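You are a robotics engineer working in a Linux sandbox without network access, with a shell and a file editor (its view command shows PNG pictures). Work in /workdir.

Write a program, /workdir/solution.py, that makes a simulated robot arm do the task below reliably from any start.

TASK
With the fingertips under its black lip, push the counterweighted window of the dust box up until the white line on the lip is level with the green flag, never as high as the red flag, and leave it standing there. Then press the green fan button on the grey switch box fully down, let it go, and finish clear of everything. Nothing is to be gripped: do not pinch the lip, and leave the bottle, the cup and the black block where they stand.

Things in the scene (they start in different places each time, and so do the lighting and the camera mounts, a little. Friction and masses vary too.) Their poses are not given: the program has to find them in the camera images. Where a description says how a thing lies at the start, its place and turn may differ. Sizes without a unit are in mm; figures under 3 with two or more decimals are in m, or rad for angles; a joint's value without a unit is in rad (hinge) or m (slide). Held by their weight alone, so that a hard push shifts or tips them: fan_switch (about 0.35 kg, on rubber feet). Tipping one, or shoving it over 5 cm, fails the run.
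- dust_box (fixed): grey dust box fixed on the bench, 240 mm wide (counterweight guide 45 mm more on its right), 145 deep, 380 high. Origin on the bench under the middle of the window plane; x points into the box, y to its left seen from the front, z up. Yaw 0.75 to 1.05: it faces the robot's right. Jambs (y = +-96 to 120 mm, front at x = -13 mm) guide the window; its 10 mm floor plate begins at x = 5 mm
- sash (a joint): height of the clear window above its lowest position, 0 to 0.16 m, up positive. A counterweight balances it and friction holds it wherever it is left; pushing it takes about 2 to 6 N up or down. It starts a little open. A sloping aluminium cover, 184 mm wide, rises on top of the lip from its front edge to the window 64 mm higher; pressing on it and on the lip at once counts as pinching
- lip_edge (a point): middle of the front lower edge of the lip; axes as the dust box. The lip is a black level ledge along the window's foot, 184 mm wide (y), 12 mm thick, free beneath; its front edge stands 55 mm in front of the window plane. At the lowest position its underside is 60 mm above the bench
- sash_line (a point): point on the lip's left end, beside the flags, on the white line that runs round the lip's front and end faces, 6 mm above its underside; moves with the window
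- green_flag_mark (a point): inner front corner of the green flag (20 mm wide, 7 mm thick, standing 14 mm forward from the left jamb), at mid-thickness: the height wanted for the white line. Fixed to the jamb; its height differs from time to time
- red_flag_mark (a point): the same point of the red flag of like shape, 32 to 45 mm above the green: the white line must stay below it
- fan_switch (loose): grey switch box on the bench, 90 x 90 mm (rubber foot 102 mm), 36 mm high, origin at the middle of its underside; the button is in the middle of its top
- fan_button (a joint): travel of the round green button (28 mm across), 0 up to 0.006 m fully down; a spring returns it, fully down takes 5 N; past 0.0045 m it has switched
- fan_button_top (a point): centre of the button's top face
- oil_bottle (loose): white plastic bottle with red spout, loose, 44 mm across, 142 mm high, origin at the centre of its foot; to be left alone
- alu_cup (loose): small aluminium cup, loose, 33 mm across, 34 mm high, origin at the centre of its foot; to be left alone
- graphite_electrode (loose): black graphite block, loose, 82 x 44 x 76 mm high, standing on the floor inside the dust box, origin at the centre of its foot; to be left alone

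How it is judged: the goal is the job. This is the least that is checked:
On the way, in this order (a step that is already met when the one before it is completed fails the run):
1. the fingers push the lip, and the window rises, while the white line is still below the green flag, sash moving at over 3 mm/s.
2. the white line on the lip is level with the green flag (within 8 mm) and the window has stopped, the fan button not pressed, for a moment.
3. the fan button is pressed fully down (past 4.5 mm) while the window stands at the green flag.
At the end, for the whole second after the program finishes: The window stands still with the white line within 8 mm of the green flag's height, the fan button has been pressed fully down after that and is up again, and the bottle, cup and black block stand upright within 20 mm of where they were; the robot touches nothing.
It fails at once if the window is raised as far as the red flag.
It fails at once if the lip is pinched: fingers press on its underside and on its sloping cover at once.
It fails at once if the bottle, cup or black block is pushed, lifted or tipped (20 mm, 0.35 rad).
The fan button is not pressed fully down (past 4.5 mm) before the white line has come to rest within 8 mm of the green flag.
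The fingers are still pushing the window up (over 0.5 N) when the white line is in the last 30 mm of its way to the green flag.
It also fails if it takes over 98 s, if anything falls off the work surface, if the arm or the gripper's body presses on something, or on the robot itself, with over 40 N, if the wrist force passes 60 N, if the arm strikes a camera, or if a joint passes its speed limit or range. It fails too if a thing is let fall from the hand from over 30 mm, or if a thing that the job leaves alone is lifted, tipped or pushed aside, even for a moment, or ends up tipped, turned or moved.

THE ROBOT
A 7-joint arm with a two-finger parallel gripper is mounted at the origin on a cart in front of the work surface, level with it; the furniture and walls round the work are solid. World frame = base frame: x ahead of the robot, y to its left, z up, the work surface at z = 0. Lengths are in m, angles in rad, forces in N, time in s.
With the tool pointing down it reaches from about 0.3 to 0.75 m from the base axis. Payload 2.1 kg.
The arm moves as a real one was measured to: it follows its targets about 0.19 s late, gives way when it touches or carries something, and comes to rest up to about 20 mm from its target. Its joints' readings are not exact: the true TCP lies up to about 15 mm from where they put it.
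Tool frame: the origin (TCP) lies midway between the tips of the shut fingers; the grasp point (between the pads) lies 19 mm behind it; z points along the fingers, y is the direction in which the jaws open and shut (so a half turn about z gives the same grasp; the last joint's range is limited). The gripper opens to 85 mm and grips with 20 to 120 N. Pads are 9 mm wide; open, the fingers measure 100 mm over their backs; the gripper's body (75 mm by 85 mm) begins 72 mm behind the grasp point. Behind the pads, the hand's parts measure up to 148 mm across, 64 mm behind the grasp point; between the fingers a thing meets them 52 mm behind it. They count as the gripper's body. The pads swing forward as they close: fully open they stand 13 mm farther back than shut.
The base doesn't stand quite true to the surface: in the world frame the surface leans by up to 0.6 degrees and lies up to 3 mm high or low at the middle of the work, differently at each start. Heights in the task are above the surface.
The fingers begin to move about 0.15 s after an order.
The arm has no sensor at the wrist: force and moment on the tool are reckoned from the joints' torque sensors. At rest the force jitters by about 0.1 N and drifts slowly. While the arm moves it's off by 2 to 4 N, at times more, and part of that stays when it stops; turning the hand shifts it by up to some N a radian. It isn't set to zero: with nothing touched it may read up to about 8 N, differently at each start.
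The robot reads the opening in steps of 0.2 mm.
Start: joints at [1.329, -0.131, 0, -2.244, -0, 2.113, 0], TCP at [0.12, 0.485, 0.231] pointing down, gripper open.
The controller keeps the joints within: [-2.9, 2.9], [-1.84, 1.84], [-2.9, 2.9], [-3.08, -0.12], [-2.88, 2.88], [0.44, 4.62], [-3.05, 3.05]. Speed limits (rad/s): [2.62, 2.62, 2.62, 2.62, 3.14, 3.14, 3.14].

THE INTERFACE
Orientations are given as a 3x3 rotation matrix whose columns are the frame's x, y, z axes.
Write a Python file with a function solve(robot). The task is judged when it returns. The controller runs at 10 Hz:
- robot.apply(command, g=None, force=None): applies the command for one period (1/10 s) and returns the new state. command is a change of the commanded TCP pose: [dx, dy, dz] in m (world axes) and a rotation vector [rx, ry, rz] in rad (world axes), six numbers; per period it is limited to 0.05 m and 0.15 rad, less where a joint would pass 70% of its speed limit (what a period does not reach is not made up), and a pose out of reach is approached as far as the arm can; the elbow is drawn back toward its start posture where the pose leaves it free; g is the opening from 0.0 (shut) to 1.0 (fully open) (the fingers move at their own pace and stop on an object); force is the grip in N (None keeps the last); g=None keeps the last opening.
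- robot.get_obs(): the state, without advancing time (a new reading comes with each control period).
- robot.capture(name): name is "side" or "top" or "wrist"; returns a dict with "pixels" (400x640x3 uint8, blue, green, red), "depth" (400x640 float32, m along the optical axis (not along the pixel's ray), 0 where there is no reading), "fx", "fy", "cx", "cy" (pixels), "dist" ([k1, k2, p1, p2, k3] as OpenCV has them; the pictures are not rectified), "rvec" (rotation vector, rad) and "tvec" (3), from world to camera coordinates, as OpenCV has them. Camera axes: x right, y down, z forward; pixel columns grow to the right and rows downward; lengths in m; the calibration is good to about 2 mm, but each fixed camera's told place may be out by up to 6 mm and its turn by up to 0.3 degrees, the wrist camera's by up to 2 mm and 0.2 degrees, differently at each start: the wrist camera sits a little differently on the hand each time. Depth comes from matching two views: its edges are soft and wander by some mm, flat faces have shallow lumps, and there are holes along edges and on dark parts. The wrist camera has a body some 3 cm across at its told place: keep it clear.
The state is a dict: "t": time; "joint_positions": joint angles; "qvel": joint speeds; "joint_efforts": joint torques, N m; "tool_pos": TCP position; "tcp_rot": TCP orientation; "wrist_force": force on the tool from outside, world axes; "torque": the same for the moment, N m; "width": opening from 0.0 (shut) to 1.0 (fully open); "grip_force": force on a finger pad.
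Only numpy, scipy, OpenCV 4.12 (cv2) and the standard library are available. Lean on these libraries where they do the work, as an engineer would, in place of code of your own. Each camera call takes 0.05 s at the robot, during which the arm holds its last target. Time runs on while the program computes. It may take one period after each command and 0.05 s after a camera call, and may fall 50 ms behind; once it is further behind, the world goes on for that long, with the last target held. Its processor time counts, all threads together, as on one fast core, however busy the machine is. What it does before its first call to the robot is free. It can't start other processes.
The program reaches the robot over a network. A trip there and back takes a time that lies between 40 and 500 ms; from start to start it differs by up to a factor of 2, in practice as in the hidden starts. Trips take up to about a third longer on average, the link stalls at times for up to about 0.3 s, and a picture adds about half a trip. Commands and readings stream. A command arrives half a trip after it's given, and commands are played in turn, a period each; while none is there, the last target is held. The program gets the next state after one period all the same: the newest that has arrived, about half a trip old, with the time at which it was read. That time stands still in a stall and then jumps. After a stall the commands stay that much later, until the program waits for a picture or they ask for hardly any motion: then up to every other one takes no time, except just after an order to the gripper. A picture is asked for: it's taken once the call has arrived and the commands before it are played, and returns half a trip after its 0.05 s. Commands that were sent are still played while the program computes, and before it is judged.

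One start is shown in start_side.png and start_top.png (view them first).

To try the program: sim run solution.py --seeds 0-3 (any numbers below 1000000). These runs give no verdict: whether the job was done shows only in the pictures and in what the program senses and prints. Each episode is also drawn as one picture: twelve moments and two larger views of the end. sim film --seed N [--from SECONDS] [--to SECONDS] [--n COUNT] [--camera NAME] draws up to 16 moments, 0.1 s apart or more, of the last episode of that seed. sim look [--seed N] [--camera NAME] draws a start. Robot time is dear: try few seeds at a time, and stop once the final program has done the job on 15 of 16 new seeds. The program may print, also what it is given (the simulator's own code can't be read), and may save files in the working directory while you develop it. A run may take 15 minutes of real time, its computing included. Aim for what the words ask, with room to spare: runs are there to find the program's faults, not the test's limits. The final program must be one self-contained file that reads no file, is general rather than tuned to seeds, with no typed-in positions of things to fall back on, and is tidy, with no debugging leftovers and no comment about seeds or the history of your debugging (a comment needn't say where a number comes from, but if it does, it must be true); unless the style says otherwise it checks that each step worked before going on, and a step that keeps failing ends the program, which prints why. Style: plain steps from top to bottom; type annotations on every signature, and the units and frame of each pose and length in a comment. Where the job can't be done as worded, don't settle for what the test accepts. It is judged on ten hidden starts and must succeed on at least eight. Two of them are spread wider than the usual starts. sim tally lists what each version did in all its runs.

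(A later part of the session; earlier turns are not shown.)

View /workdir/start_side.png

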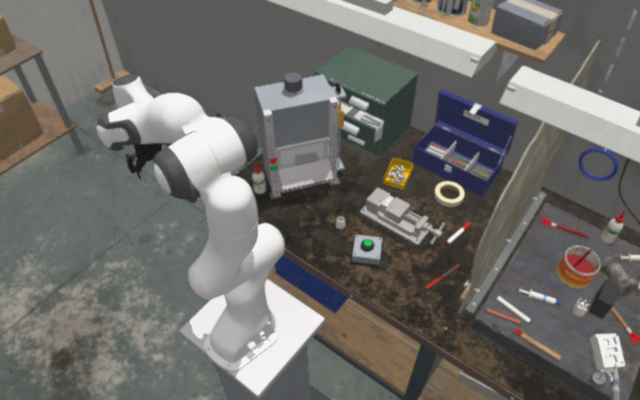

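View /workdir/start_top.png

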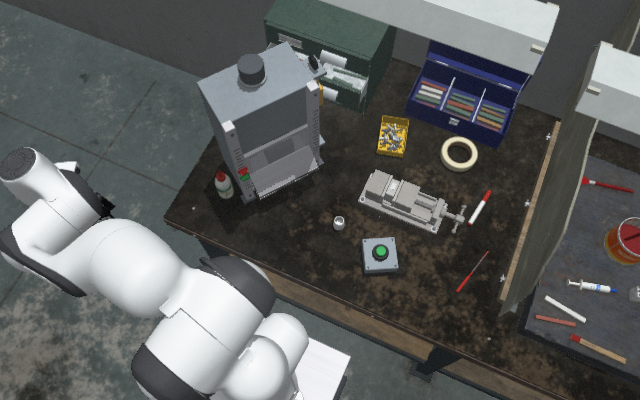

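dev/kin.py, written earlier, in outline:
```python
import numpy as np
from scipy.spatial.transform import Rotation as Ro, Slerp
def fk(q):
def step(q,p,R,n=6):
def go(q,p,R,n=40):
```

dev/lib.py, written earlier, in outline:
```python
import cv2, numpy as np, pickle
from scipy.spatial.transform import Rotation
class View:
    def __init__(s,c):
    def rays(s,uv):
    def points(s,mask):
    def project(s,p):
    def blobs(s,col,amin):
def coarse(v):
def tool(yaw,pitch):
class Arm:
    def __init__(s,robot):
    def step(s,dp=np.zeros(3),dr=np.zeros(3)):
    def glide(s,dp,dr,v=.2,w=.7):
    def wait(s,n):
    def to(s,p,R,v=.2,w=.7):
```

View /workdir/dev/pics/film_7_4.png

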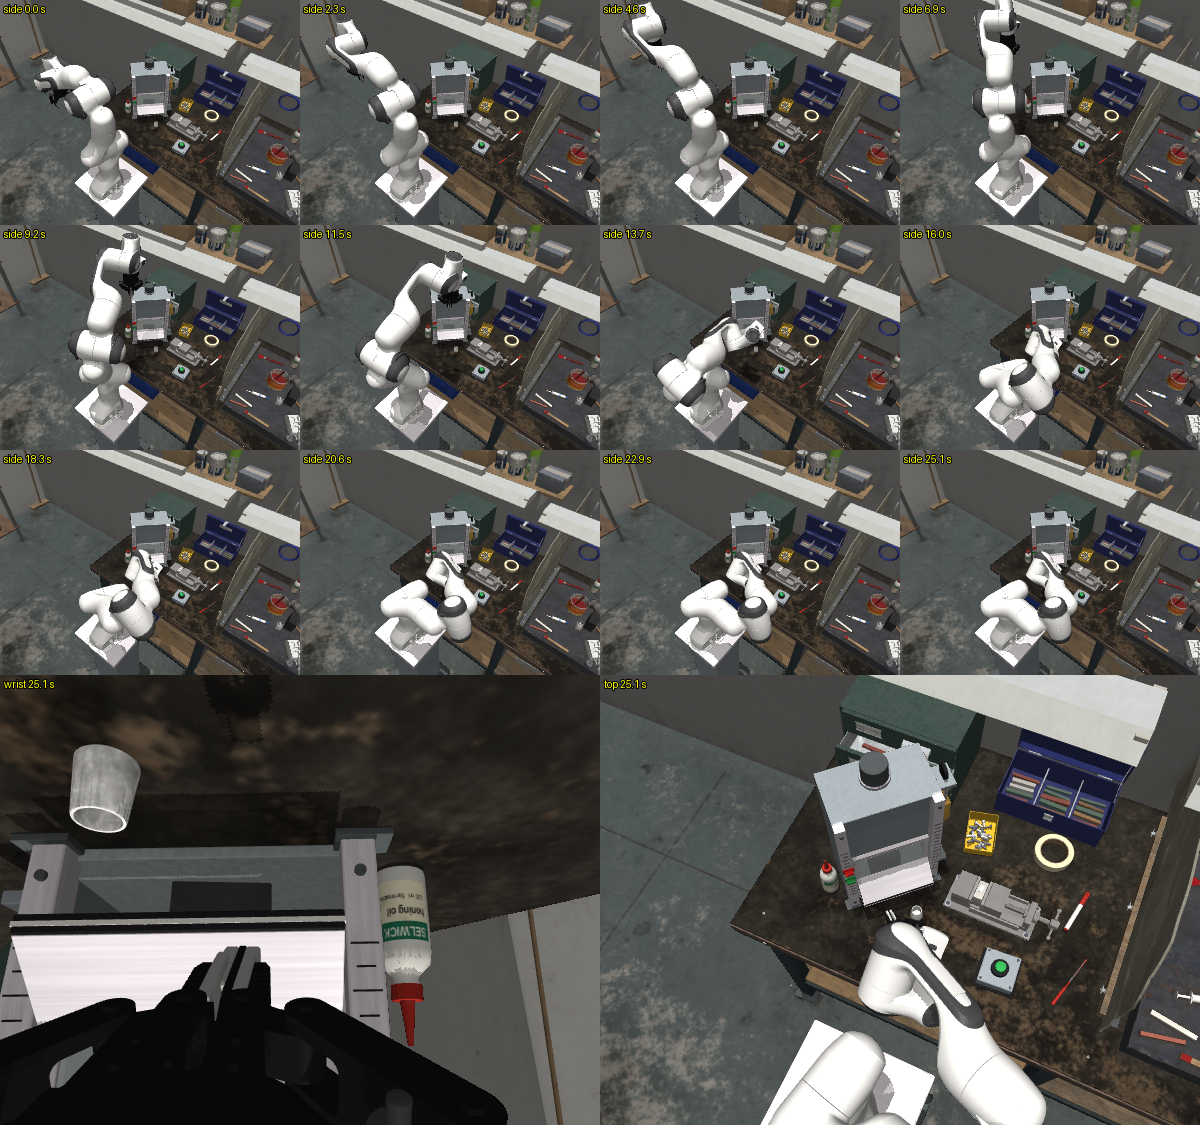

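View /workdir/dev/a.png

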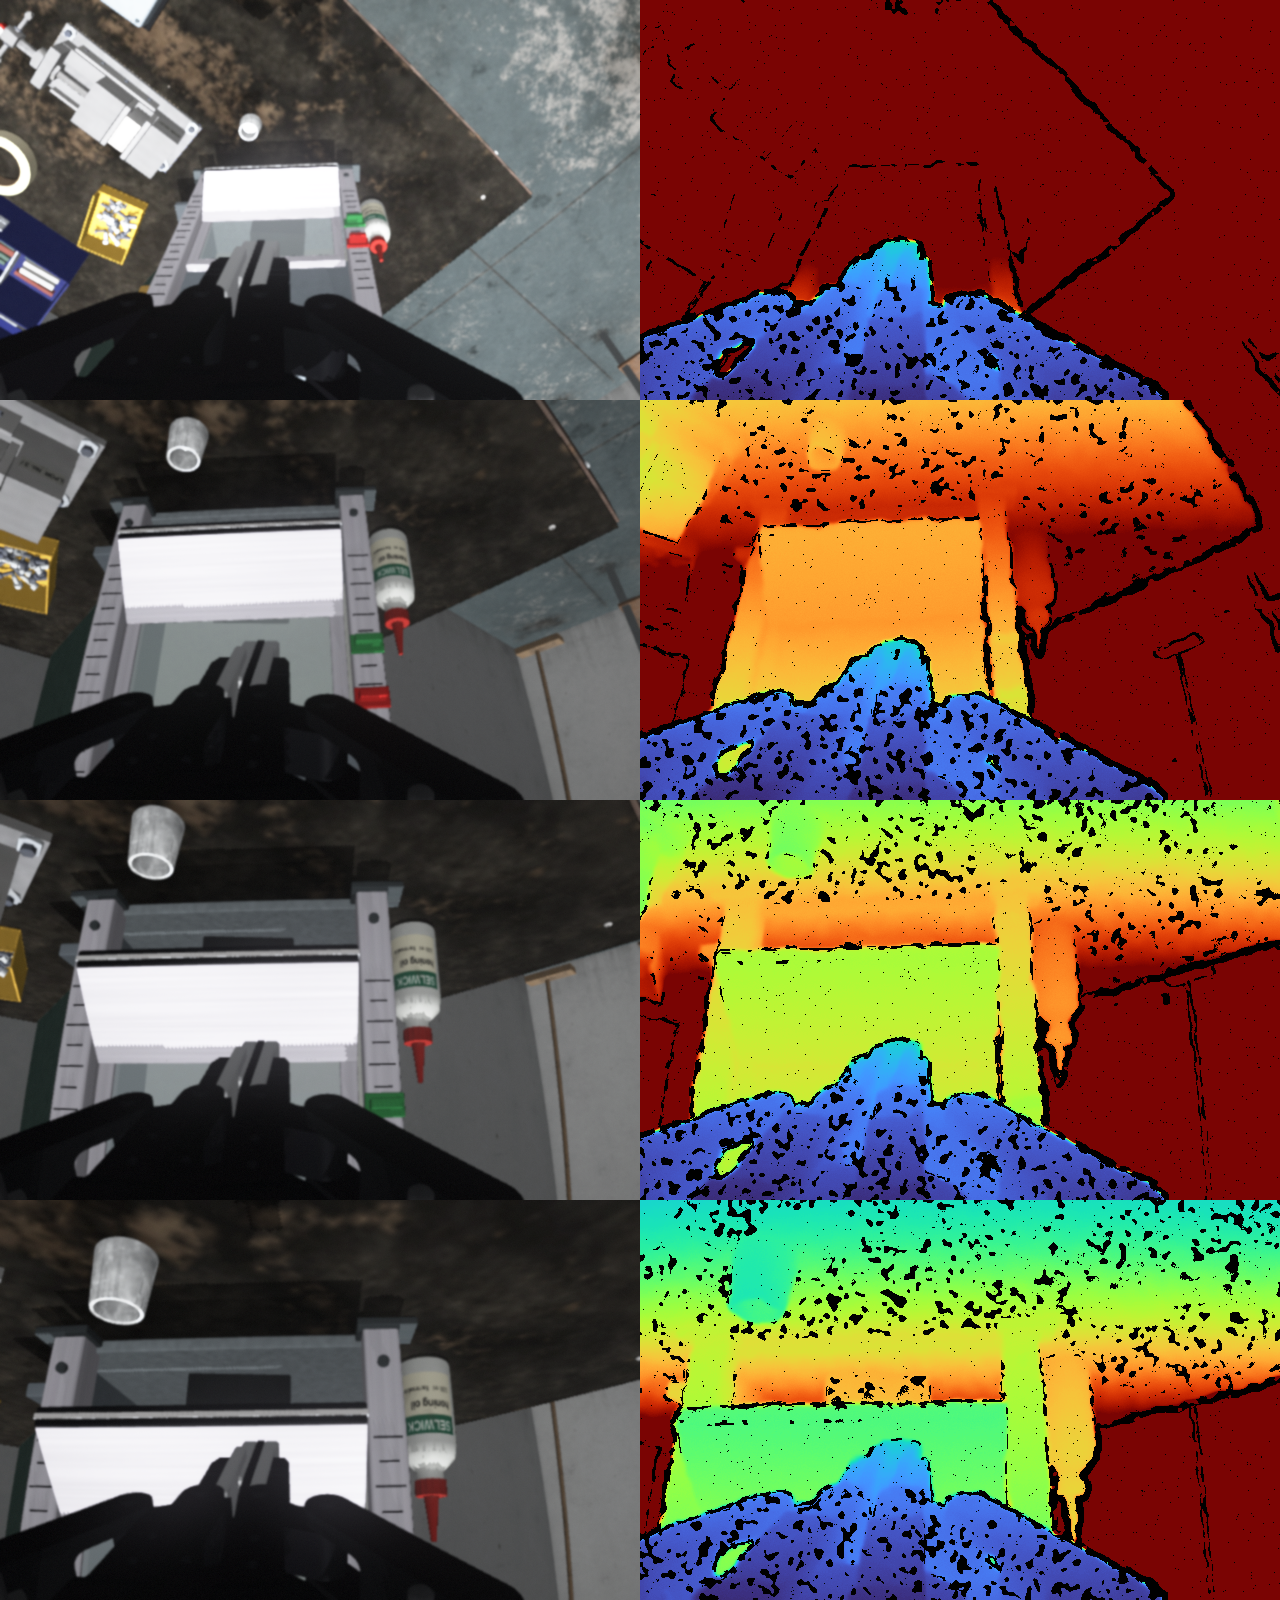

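```bash
cd /workdir/dev; cat > fit.py <<'E'
from kin import *
import pickle
np.set_printoptions(precision=2,suppress=True,linewidth=200)
d=pickle.load(open('p1_133.pkl','rb'));log=d['log']
for l in log[::6]: print(round(l['t'],1),l['joint_positions'],(l['cp']-l['tool_pos'])*1000,l['wrist_force'],l['width'])
def step2(q,p,R,g,W):
    for i in range(4):
        T,F=fk(q)
        J=np.array([np.r_[np.cross(f[:3,2],T[:3,3]-f[:3,3]),f[:3,2]] for f in F]).T
        e=np.r_[p-T[:3,3],Ro.from_matrix(R@T[:3,:3].T).as_rotvec()]
        Ji=J.T@np.linalg.inv(J@J.T+1e-5*np.eye(6))
        q=np.clip(q+Ji@e+(i==0)*(np.eye(7)-np.linalg.pinv(J)@J)@(W*(Q0-q))*g,LO+.025,HI-.025)
    return q
for nm,W in(('all',np.ones(7)),('q3',np.eye(7)[2])):
 for g in(0,.003,.01,.02,.05,.1,.3):
    q=Q0.copy();Q=[]
    for l in log: q=step2(q,l['cp'],l['cR'],g,W);Q.append(q)
    Q=np.array(Q);M=np.array([l['joint_positions'] for l in log])
    print(nm,g,np.abs(Q[:-4]-M[4:])[:115].mean().round(3),np.abs(Q[:-4]-M[4:]).mean().round(3),Q[60],Q[-1])
E
python3 fit.py
```

```text
0.4 [ 1.33 -0.13  0.   -2.24  0.    2.11 -0.  ] [ 0.18 -0.18  1.59] [-3.47 -0.89 -0.79] 1.0
1.0 [ 1.33 -0.13  0.   -2.24  0.    2.11  0.  ] [ 6.59 -8.31 63.73] [-3.18 -0.55 -1.12] 0.6229508196721311
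1.6 [ 1.32 -0.2  -0.01 -2.12  0.    1.93 -0.  ] [ 10.76 -16.12  96.51] [-2.57 -0.78 -2.68] 0.0
2.2 [ 1.3  -0.24 -0.02 -1.88  0.    1.65  0.02] [  9.9 -12.5  79.5] [-3.35  1.39 -2.17] 0.0
2.8 [ 1.28 -0.22 -0.02 -1.64  0.    1.44  0.03] [ 5.27 -0.61 17.08] [-2.09 -0.   -1.25] 0.0
3.4 [ 1.28 -0.19 -0.02 -1.57 -0.    1.4   0.03] [ 1.83 -3.67  4.2 ] [-2.56 -0.96 -0.49] 0.0
4.4 [ 1.28 -0.19 -0.02 -1.57  0.    1.4   0.03] [ 21.09 -19.6    3.91] [-2.58 -0.32 -0.49] 0.0
5.1 [ 1.23 -0.19 -0.05 -1.57 -0.    1.38  0.03] [ 62.95 -63.4    2.4 ] [-4.81  2.41 -0.89] 0.0
5.7 [ 1.12 -0.24 -0.15 -1.6  -0.03  1.38 -0.06] [ 61.04 -64.56  -1.62] [-3.73  2.01 -0.89] 0.0
6.3 [ 0.99 -0.25 -0.22 -1.61 -0.04  1.38 -0.15] [ 19.86 -23.43  -0.25] [-3.85  1.32  0.55] 0.0
6.9 [ 0.92 -0.24 -0.21 -1.61 -0.04  1.38 -0.18] [ 1.23 -2.03  1.  ] [-2.52  0.61 -0.35] 0.0
8.0 [ 0.86 -0.24 -0.16 -1.61 -0.04  1.38 -0.19] [  0.97 -15.11  -0.12] [-2.63  1.88 -1.76] 0.0
8.6 [ 0.8  -0.28 -0.15 -1.65 -0.04  1.38 -0.23] [  0.06 -76.63  -6.71] [-2.63  1.67 -1.09] 0.0
9.1 [ 0.66 -0.51 -0.22 -1.87 -0.06  1.48 -0.35] [  2.18 -84.11 -11.86] [-2.35  2.12  0.37] 0.0
9.8 [ 0.49 -0.68 -0.3  -2.03 -0.06  1.56 -0.52] [  2.47 -31.67  -5.7 ] [-2.69  1.55 -0.7 ] 0.0
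10.3 [ 0.39 -0.7  -0.31 -2.07 -0.05  1.59 -0.61] [ 1.94  3.28 -0.98] [-3.65  1.68 -0.18] 0.0
11.3 [ 0.27 -0.7  -0.23 -2.08  0.02  1.59 -0.67] [ 5.88  2.78 -8.2 ] [-3.41  1.3  -0.54] 0.0
12.0 [ 0.23 -0.7  -0.23 -2.15  0.05  1.68 -0.7 ] [  2.77  10.81 -70.28] [-4.46  1.59  0.27] 0.0
12.6 [ 0.18 -0.83 -0.25 -2.51  0.15  2.02 -0.8 ] [  1.53  13.66 -92.2 ] [-3.15  0.65  0.32] 0.0
13.2 [ 0.19 -0.91 -0.37 -2.91  0.31  2.47 -1.05] [  1.96  12.05 -34.4 ] [-2.81  0.51 -0.27] 0.0
13.8 [ 0.27 -0.91 -0.47 -3.03  0.42  2.64 -1.2 ] [3.63 1.01 2.46] [-2.86  0.81 -0.85] 0.0
14.8 [ 0.27 -0.91 -0.47 -3.03  0.45  2.64 -1.22] [  6.54   2.3  -13.05] [-2.44  0.21 -1.5 ] 0.0
15.4 [ 0.44 -0.86 -0.63 -3.07  0.73  2.86 -1.54] [ 11.64  12.99 -64.83] [-3.23  0.65  0.92] 0.0
16.0 [ 1.   -0.98 -1.22 -3.05  0.92  3.27 -1.99] [ 4.33 -2.04  5.1 ] [-4.27  0.08 -4.56] 0.0
16.6 [ 1.   -0.99 -1.22 -3.05  0.92  3.28 -1.99] [ 6.8  -6.05  5.29] [-4.24 -0.12 -3.59] 0.0
17.2 [ 1.   -1.   -1.22 -3.05  0.92  3.29 -2.  ] [ 4.43 -1.55  3.87] [-4.05  0.85 -2.66] 0.0
17.8 [ 1.   -1.   -1.22 -3.05  0.92  3.3  -2.  ] [ 4.87 -0.3   3.81] [-3.61  1.3  -2.8 ] 0.0
18.4 [ 1.   -1.01 -1.22 -3.05  0.92  3.3  -2.  ] [ 4.3  -0.6   2.48] [-2.98  0.08 -3.56] 0.0
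19.5 [ 1.   -1.01 -1.22 -3.05  0.92  3.3  -2.  ] [ 10.47   7.09 -16.55] [-3.33  0.01 -3.48] 0.0
20.1 [ 1.25 -1.13 -1.49 -3.01  0.81  3.52 -2.05] [10.35 14.34 -8.68] [-3.77  0.56 -1.42] 0.0
20.7 [ 1.34 -1.22 -1.57 -2.98  0.78  3.58 -2.08] [ 3.47 -2.57  1.75] [-3.46  0.68 -2.42] 0.0
21.3 [ 1.34 -1.22 -1.57 -2.98  0.77  3.59 -2.08] [ 6.32 -4.52  3.15] [-4.41  0.71 -2.28] 0.0
21.9 [ 1.34 -1.23 -1.58 -2.98  0.76  3.6  -2.08] [ 2.92 -1.22  1.31] [-4.14  2.34 -1.85] 0.0
22.4 [ 1.34 -1.23 -1.58 -2.98  0.76  3.6  -2.08] [2.38 0.05 0.87] [-4.34  2.58 -2.  ] 0.0
23.1 [ 1.34 -1.24 -1.58 -2.98  0.75  3.6  -2.08] [ 2.13 -0.51  1.19] [-3.32  1.28 -2.21] 0.0
all 0 0.122 0.297 [ 1.07 -0.24 -0.33 -1.59 -0.08  1.36 -0.17] [ 1.5  -0.77 -2.05 -2.98 -0.72  3.63 -0.82]
all 0.003 0.121 0.291 [ 1.07 -0.24 -0.33 -1.59 -0.08  1.36 -0.17] [ 1.47 -0.79 -2.02 -2.99 -0.66  3.62 -0.87]
all 0.01 0.12 0.279 [ 1.07 -0.24 -0.33 -1.59 -0.08  1.36 -0.17] [ 1.45 -0.82 -1.98 -3.   -0.57  3.6  -0.96]
all 0.02 0.117 0.267 [ 1.07 -0.24 -0.33 -1.59 -0.08  1.36 -0.17] [ 1.42 -0.85 -1.95 -3.01 -0.5   3.59 -1.03]
all 0.05 0.113 0.247 [ 1.07 -0.24 -0.33 -1.59 -0.08  1.36 -0.17] [ 1.41 -0.87 -1.92 -3.02 -0.42  3.58 -1.1 ]
all 0.1 0.11 0.237 [ 1.06 -0.24 -0.33 -1.59 -0.08  1.36 -0.17] [ 1.4  -0.88 -1.92 -3.02 -0.41  3.58 -1.11]
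all 0.3 0.105 0.229 [ 1.06 -0.24 -0.32 -1.59 -0.08  1.36 -0.17] [ 1.4  -0.88 -1.92 -3.02 -0.41  3.58 -1.11]
q3 0 0.122 0.297 [ 1.07 -0.24 -0.33 -1.59 -0.08  1.36 -0.17] [ 1.5  -0.77 -2.05 -2.98 -0.72  3.63 -0.82]
q3 0.003 0.118 0.288 [ 1.06 -0.24 -0.33 -1.59 -0.08  1.36 -0.17] [ 1.47 -0.79 -2.02 -2.99 -0.66  3.62 -0.88]
q3 0.01 0.109 0.266 [ 1.04 -0.24 -0.31 -1.59 -0.07  1.36 -0.17] [ 1.43 -0.84 -1.96 -3.01 -0.51  3.59 -1.01]
q3 0.02 0.097 0.229 [ 1.02 -0.24 -0.29 -1.59 -0.07  1.36 -0.18] [ 1.38 -0.93 -1.86 -3.03 -0.23  3.56 -1.26]
q3 0.05 0.067 0.082 [ 0.95 -0.24 -0.23 -1.59 -0.06  1.36 -0.19] [ 1.35 -1.33 -1.58 -2.96  0.83  3.67 -2.21]
q3 0.1 0.035 0.048 [ 0.86 -0.23 -0.17 -1.59 -0.04  1.37 -0.2 ] [ 1.36 -1.45 -1.57 -2.93  0.97  3.75 -2.39]
q3 0.3 0.057 0.358 [ 0.72 -0.23 -0.05 -1.59 -0.01  1.37 -0.23] [-0.08 -0.14  0.   -2.86  2.03  2.41 -2.7 ]
```

```bash
cd /workdir/dev; cat > scan.py <<'E'
from kin import *
from scipy.optimize import least_squares
np.set_printoptions(precision=2,suppress=True,linewidth=220)
def sols(p,R):
    out=[]
    for q5 in(-2.4,-1.2,0,1.2,2.4):
        for q7 in(-2,0,2):
            def f(x):
                T,_=fk(np.insert(x,2,0));return np.r_[p-T[:3,3],.3*Ro.from_matrix(R@T[:3,:3].T).as_rotvec()]
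            r=least_squares(f,[0,0,-2.6,q5,2.4,q7],method='lm',max_nfev=300)
            q=np.insert(r.x,2,0);q[[0,1,4,6]]=(q[[0,1,4,6]]+np.pi)%(2*np.pi)-np.pi;q[5]%=2*np.pi
            if r.cost<1e-9 and -3.6<q[3]<-1 and abs(q[0])<1.5 and .44<q[5]<4.6 and not any(np.allclose(q,o,atol=.01) for o in out): out.append(q)
    return out
for pitch in(25,35,45):
  for yaw in(.75,1.0,1.25):
    for p in((.48,.08,.07),(.48,.24,.07),(.48,.24,.17),(.42,.12,.19)):
        print(pitch,yaw,p,*sols(np.array(p),tool(yaw,np.radians(pitch),0)))
E
python3 scan.py
```

```text
25 0.75 (0.48, 0.08, 0.07) [-0.22  0.18  0.   -2.74  2.07  2.13 -2.92] [-0.44  0.74  0.   -2.63 -1.11  4.37 -0.22]
25 0.75 (0.48, 0.24, 0.07) [ 0.29  0.19  0.   -2.71  2.61  2.22 -3.01] [ 0.16  0.75  0.   -2.67 -0.54  4.51 -0.16]
25 0.75 (0.48, 0.24, 0.17) [ 0.34 -0.14  0.   -2.74  2.51  2.48 -2.8 ] [ 0.12  0.34  0.   -2.83 -0.62  4.3  -0.02]
25 0.75 (0.42, 0.12, 0.19) [-0.03 -0.49  0.   -3.03  2.    2.36 -2.53] [-0.42  0.21  0.   -2.98 -1.15  4.3  -0.05]
25 1.0 (0.48, 0.08, 0.07) [-0.3   0.26  0.   -2.6   1.7   2.06 -2.83] [-0.52  0.78  0.   -2.37 -1.52  4.28 -0.01]
25 1.0 (0.48, 0.24, 0.07) [ 0.16  0.24  0.   -2.63  2.18  2.18 -2.89] [-0.04  0.75  0.   -2.53 -0.99  4.35 -0.13]
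25 1.0 (0.48, 0.24, 0.17) [ 0.2  -0.08  0.   -2.7   2.04  2.32 -2.62] [-0.07  0.41  0.   -2.63 -1.12  4.23  0.1 ]
25 1.0 (0.42, 0.12, 0.19) [-0.22 -0.33  0.   -2.9   1.61  2.12 -2.5 ] [-0.5   0.31  0.   -2.72 -1.56  4.27  0.13]
25 1.25 (0.48, 0.08, 0.07) [-0.34  0.35  0.   -2.43  1.39  1.97 -2.75] [-0.5   0.86  0.   -2.06 -1.84  4.32  0.23]
25 1.25 (0.48, 0.24, 0.07) [ 0.07  0.31  0.   -2.5   1.79  2.11 -2.79] [-0.14  0.8   0.   -2.27 -1.42  4.26  0.08]
25 1.25 (0.48, 0.24, 0.17) [ 0.08  0.02  0.   -2.58  1.67  2.15 -2.54] [-0.14  0.52  0.   -2.35 -1.53  4.25  0.31]
25 1.25 (0.42, 0.12, 0.19) [-0.3  -0.16  0.   -2.73  1.34  1.94 -2.52] [-0.47  0.43  0.   -2.44 -1.84  4.34  0.3 ]
35 0.75 (0.48, 0.08, 0.07) [-0.1   0.08  0.   -2.72  2.04  2.38 -2.76] [-0.42  0.55  0.   -2.68 -1.11  4.14 -0.1 ]
35 0.75 (0.48, 0.24, 0.07) [ 0.36  0.13  0.   -2.62  2.58  2.53 -2.89] [ 0.17  0.54  0.   -2.74 -0.53  4.22 -0.09]
35 0.75 (0.48, 0.24, 0.17) [ 0.42 -0.16  0.   -2.65  2.37  2.76 -2.6 ] [ 0.11  0.14  0.   -2.82 -0.73  3.97  0.14]
35 0.75 (0.42, 0.12, 0.19) [ 0.11 -0.54  0.   -2.97  1.83  2.61 -2.27] [-0.41 -0.01  0.   -2.94 -1.31  4.03  0.25]
35 1.0 (0.48, 0.08, 0.07) [-0.19  0.15  0.   -2.62  1.66  2.27 -2.68] [-0.48  0.62  0.   -2.42 -1.56  4.1   0.13]
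35 1.0 (0.48, 0.24, 0.07) [ 0.26  0.17  0.   -2.59  2.13  2.44 -2.74] [-0.02  0.57  0.   -2.58 -1.02  4.11 -0.01]
35 1.0 (0.48, 0.24, 0.17) [ 0.3  -0.13  0.   -2.65  1.88  2.55 -2.39] [-0.06  0.25  0.   -2.6  -1.27  3.99  0.34]
35 1.0 (0.42, 0.12, 0.19) [-0.09 -0.43  0.   -2.89  1.48  2.33 -2.27] [-0.46  0.14  0.   -2.68 -1.68  4.1   0.38]
35 1.25 (0.48, 0.08, 0.07) [-0.25  0.24  0.   -2.48  1.35  2.15 -2.63] [-0.46  0.72  0.   -2.11 -1.9   4.17  0.35]
35 1.25 (0.48, 0.24, 0.07) [ 0.17  0.23  0.   -2.5   1.74  2.32 -2.63] [-0.11  0.65  0.   -2.31 -1.49  4.07  0.22]
35 1.25 (0.48, 0.24, 0.17) [ 0.17 -0.05  0.   -2.56  1.54  2.33 -2.34] [-0.11  0.4   0.   -2.31 -1.68  4.08  0.54]
35 1.25 (0.42, 0.12, 0.19) [-0.2  -0.27  0.   -2.74  1.24  2.11 -2.34] [-0.43  0.29  0.   -2.42 -1.94  4.21  0.49]
45 0.75 (0.48, 0.08, 0.07) [ 0.02  0.03  0.   -2.67  1.94  2.61 -2.55] [-0.38  0.38  0.   -2.68 -1.2   3.89  0.11]
45 0.75 (0.48, 0.24, 0.07) [ 0.44  0.13  0.   -2.52  2.45  2.8  -2.7 ] [ 0.18  0.36  0.   -2.74 -0.59  3.89  0.03]
45 0.75 (0.48, 0.24, 0.17) [ 0.52 -0.14  0.   -2.58  2.    2.96 -2.17] [ 0.09  0.02  0.   -2.71 -1.08  3.66  0.51]
45 0.75 (0.42, 0.12, 0.19) [ 0.22 -0.55  0.   -2.94  1.49  2.78 -1.87] [-0.35 -0.14  0.   -2.81 -1.63  3.82  0.7 ]
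45 1.0 (0.48, 0.08, 0.07) [-0.08  0.08  0.   -2.61  1.57  2.47 -2.49] [-0.43  0.48  0.   -2.41 -1.68  3.92  0.36]
45 1.0 (0.48, 0.24, 0.07) [ 0.36  0.14  0.   -2.53  1.98  2.67 -2.51] [ 0.    0.43  0.   -2.56 -1.15  3.85  0.2 ]
45 1.0 (0.48, 0.24, 0.17) [ 0.39 -0.14  0.   -2.61  1.59  2.72 -2.05] [-0.02  0.17  0.   -2.47 -1.61  3.79  0.76]
45 1.0 (0.42, 0.12, 0.19) [ 0.03 -0.47  0.   -2.86  1.26  2.48 -1.99] [-0.37  0.03  0.   -2.59 -1.89  3.96  0.73]
45 1.25 (0.48, 0.08, 0.07) [-0.15  0.16  0.   -2.51  1.27  2.32 -2.47] [-0.4   0.6   0.   -2.13 -2.01  4.04  0.54]
45 1.25 (0.48, 0.24, 0.07) [ 0.27  0.17  0.   -2.48  1.6   2.51 -2.43] [-0.06  0.54  0.   -2.28 -1.65  3.9   0.47]
45 1.25 (0.48, 0.24, 0.17) [ 0.26 -0.09  0.   -2.54  1.32  2.48 -2.08] [-0.04  0.32  0.   -2.21 -1.92  3.95  0.87]
45 1.25 (0.42, 0.12, 0.19) [-0.09 -0.34  0.   -2.73  1.09  2.25 -2.12] [-0.35  0.18  0.   -2.37 -2.09  4.1   0.75]
```

```bash
cd /workdir/dev; cat > v5.py <<'E'
from lib import *
d=pickle.load(open('p1_133.pkl','rb'));o,yaw,fz,b=d['box'];A=Rotation.from_euler('z',yaw).as_matrix()
P=d['pics']
z=lambda im:cv2.resize(im,None,fx=5,fy=5,interpolation=cv2.INTER_CUBIC)
top=np.hstack([z(P[3][0]['pixels'][200:320,310:430]),z(P[4][0]['pixels'][240:360,320:440]),z(P[5][0]['pixels'][160:280,300:420])])
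ims=[]
for c,ob in P[3:]:
    v=View(c);p=(v.points(v.depth>0)-o)@A
    im=np.zeros((600,600,3),'u1')
    for g in range(0,600,30): im[g]=40;im[:,g]=40
    for k,col in((abs(p[:,1])<.07,(255,255,255)),(abs(p[:,1]-.108)<.008,(0,255,0)),(abs(p[:,1]+.108)<.008,(0,0,255))):
        u=((p[k,0]+.15)*3000).astype(int);w=((.19-p[k,2])*3000).astype(int);g=(u>=0)&(u<600)&(w>=0)&(w<600);im[w[g],u[g]]=col
    ims.append(im)
cv2.imwrite('a.png',np.vstack([top,np.hstack(ims)]))
v=View(P[2][0]);ob=P[2][1];p=(v.points((v.depth>0)&(v.depth<.22))-ob['tool_pos'])@ob['tcp_rot']*1000
for zz in range(-110,6,5):
    k=(abs(p[:,2]-zz)<2.5)
    if k.sum()>5: print(zz,k.sum(),np.percentile(p[k,0],[3,50]).round(1),np.percentile(p[k,1],[2,98]).round(1))
print(v.project(ob['tool_pos']))
E
python3 v5.py
```

View /workdir/dev/a.png

```text
-110 1722 [-21.5 -20.6] [-18.5  18.2]
-105 2532 [-19.4 -17.9] [-59.5  18. ]
-100 4520 [-19.  -13.8] [-57.   40.7]
-95 4857 [-19.  -13.4] [-54.1  41.9]
-90 4835 [-18.9 -13.2] [-49.5  43.2]
-85 3425 [-18.8 -13.4] [-47.3  44.3]
-80 2463 [-17.5 -13.1] [-44.3  42.1]
-75 3392 [-14.6 -10.6] [-38.6  37. ]
-70 3599 [-14.3 -10.7] [-34.   34.4]
-65 1790 [-14.5 -12.7] [-34.8  38.2]
-60 868 [-15.1 -12.4] [-37.6  39.8]
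-55 405 [-13.6  -9.1] [-45.1  52.2]
-50 349 [-11.8  -8.4] [-36.   47.3]
-45 447 [-10.9  -9. ] [-32.8  56.9]
-40 537 [-10.8  -8.7] [-19.6  47.8]
-35 546 [-10.9  -8.6] [-14.5  35.8]
-30 416 [-10.8  -8.5] [-13.7  26.2]
-25 291 [-10.3  -7.9] [-18.   55.1]
-20 239 [-9.9 -6.5] [-22.7  53.1]
-15 149 [-9.  -6.3] [-18.1  68.6]
-10 120 [-7.6 -6.1] [-12.2  18.4]
-5 104 [-6.2 -5.8] [-34.3  69.4]
0 59 [-5.5 -4. ] [-31.7  74.4]
5 34 [-4.  -2.9] [-28.7  46.9]
[[259.4441612  254.72781243]]
```

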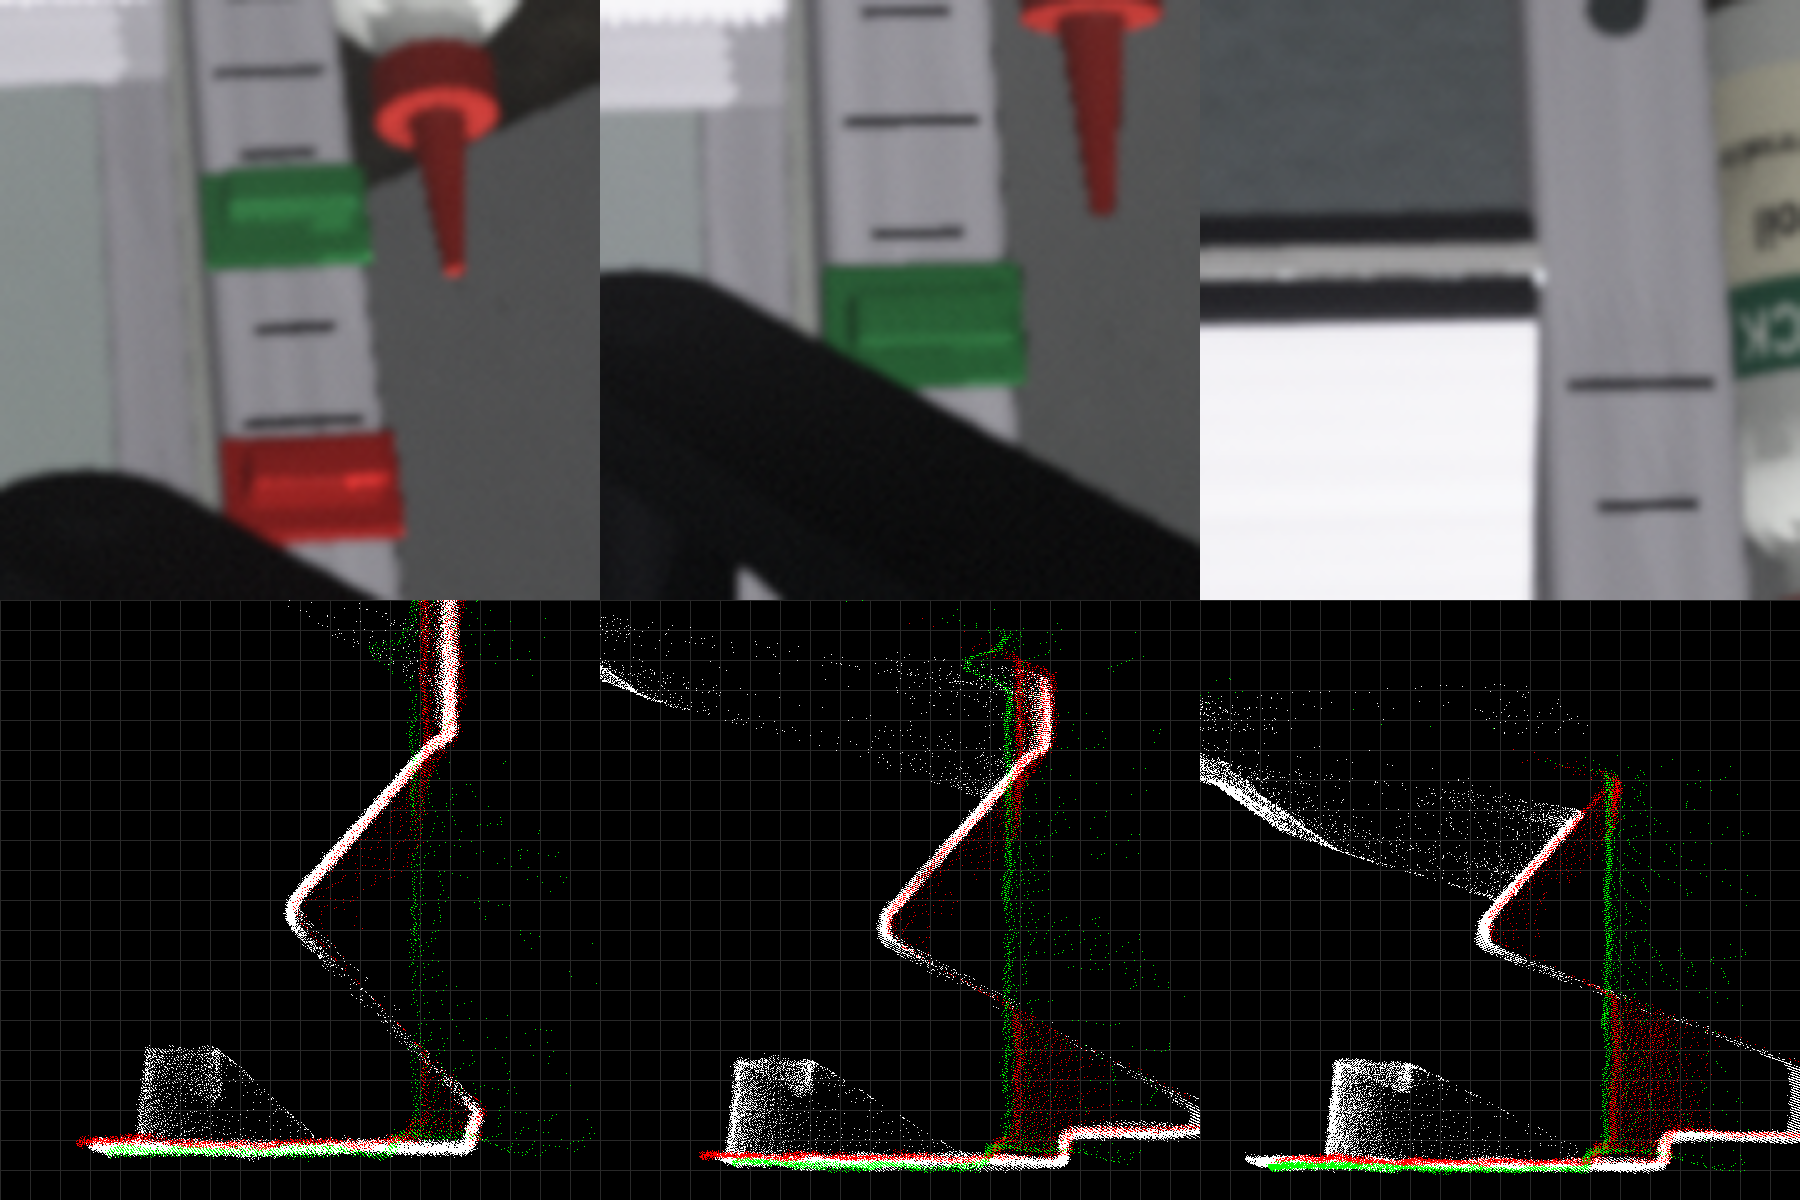

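```bash
cd /workdir/dev; cat > scan2.py <<'E'
from kin import *
import itertools,sys
from multiprocessing import Pool
np.set_printoptions(precision=2,suppress=True,linewidth=220)
def step2(q,p,R,g):
    for i in range(2):
        T,F=fk(q)
        J=np.array([np.r_[np.cross(f[:3,2],T[:3,3]-f[:3,3]),f[:3,2]] for f in F]).T
        e=np.r_[p-T[:3,3],Ro.from_matrix(R@T[:3,:3].T).as_rotvec()]
        Ji=J.T@np.linalg.inv(J@J.T+1e-5*np.eye(6))
        q=q+Ji@e+(i==0)*(np.eye(7)-np.linalg.pinv(J)@J)[2]*(-q[2])*g
    return q
def run(a):
    x,y,yaw,mode,lead,g=a
    o=np.array([x,y,0]);A=Ro.from_euler('z',yaw).as_matrix()
    lip=o+A@[-.055,.03,0]
    d=np.clip(np.arctan2(lip[1],lip[0])+lead-yaw,0,.5)
    th=np.radians(35)
    R=tool(yaw,th)@Ro.from_euler('x',d).as_matrix() if mode else tool(yaw+d,th)
    assert np.arctan2(R[1,2],R[0,2])>=yaw-1e-6
    Rm=Ro.from_rotvec(R[:,1]*-.45).as_matrix()@R
    if Rm[2,2]>R[2,2]: Rm=Ro.from_rotvec(R[:,1]*.45).as_matrix()@R
    W=[(np.array([.12,.485,.5]),tool(1.33,np.pi/2),0),(o+A@[-.13,0,.5],tool(yaw+d,np.pi/2),0),(o+A@[-.11,.0,.19],R,20),(o+A@[-.08,.03,.075],R,30),(o+A@[-.035,.03,.05],R,20),(o+A@[-.035,.03,.17],R,50),(o+A@[-.11,0,.19],R,20),(np.array([.44,-.12,.2]),tool(yaw,np.pi/2),20),(np.array([.44,-.12,.05]),tool(yaw,np.pi/2),20)]
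    q=Q0.copy();Q=[];S=[]
    for p,Rr,w in W:
        T,_=fk(q);s=Slerp([0,1],Ro.from_matrix([T[:3,:3],Rr]))
        n=int(15*max(np.linalg.norm(p-T[:3,3])/.2,(Ro.from_matrix(Rr@T[:3,:3].T)).magnitude()/.6,.5))
        for t in np.r_[np.linspace(0,1,n),np.ones(w)]:
            t=3*t*t-2*t**3;q=step2(q,T[:3,3]*(1-t)+p*t,s(t).as_matrix(),g);Q.append(q)
        S.append(q)
    Q=np.array(Q);m=np.minimum(Q-LO,HI-Q).min(0)
    return a,round(d,2),m[3:],(abs(np.diff(Q,axis=0)).max()*10).round(2),S[2],S[4]
if __name__=='__main__':
  with Pool(4) as P:
    for r in P.map(run,[(x,y,yaw,m,l,.07) for m,l in((0,.85),(1,.8)) for x in(.48,.57) for y in(.08,.31) for yaw in(.7,1.1)]): print(*r)
E
OMP_NUM_THREADS=1 python3 scan2.py
```

```text
multiprocessing.pool.RemoteTraceback: 
"""
Traceback (most recent call last):
  File "/workdir/dev/scan2.py", line 19, in run
    R=tool(yaw,th)@Ro.from_euler('x',d).as_matrix() if mode else tool(yaw+d,th)
                                                                 ~~~~^^^^^^^^^^
TypeError: tool() missing 1 required positional argument: 'up'
"""

The above exception was the direct cause of the following exception:

Traceback (most recent call last):
  File "/workdir/dev/scan2.py", line 35, in <module>
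    for r in P.map(run,[(x,y,yaw,m,l,.07) for m,l in((0,.85),(1,.8)) for x in(.48,.57) for y in(.08,.31) for yaw in(.7,1.1)]): print(*r)
             ~~~~~^^^^^^^^^^^^^^^^^^^^^^^^^^^^^^^^^^^^^^^^^^^^^^^^^^^^^^^^^^^^^^^^^^^^^^^^^^^^^^^^^^^^^^^^^^^^^^^^^^^^^^^^^^^
TypeError: tool() missing 1 required positional argument: 'up'
```

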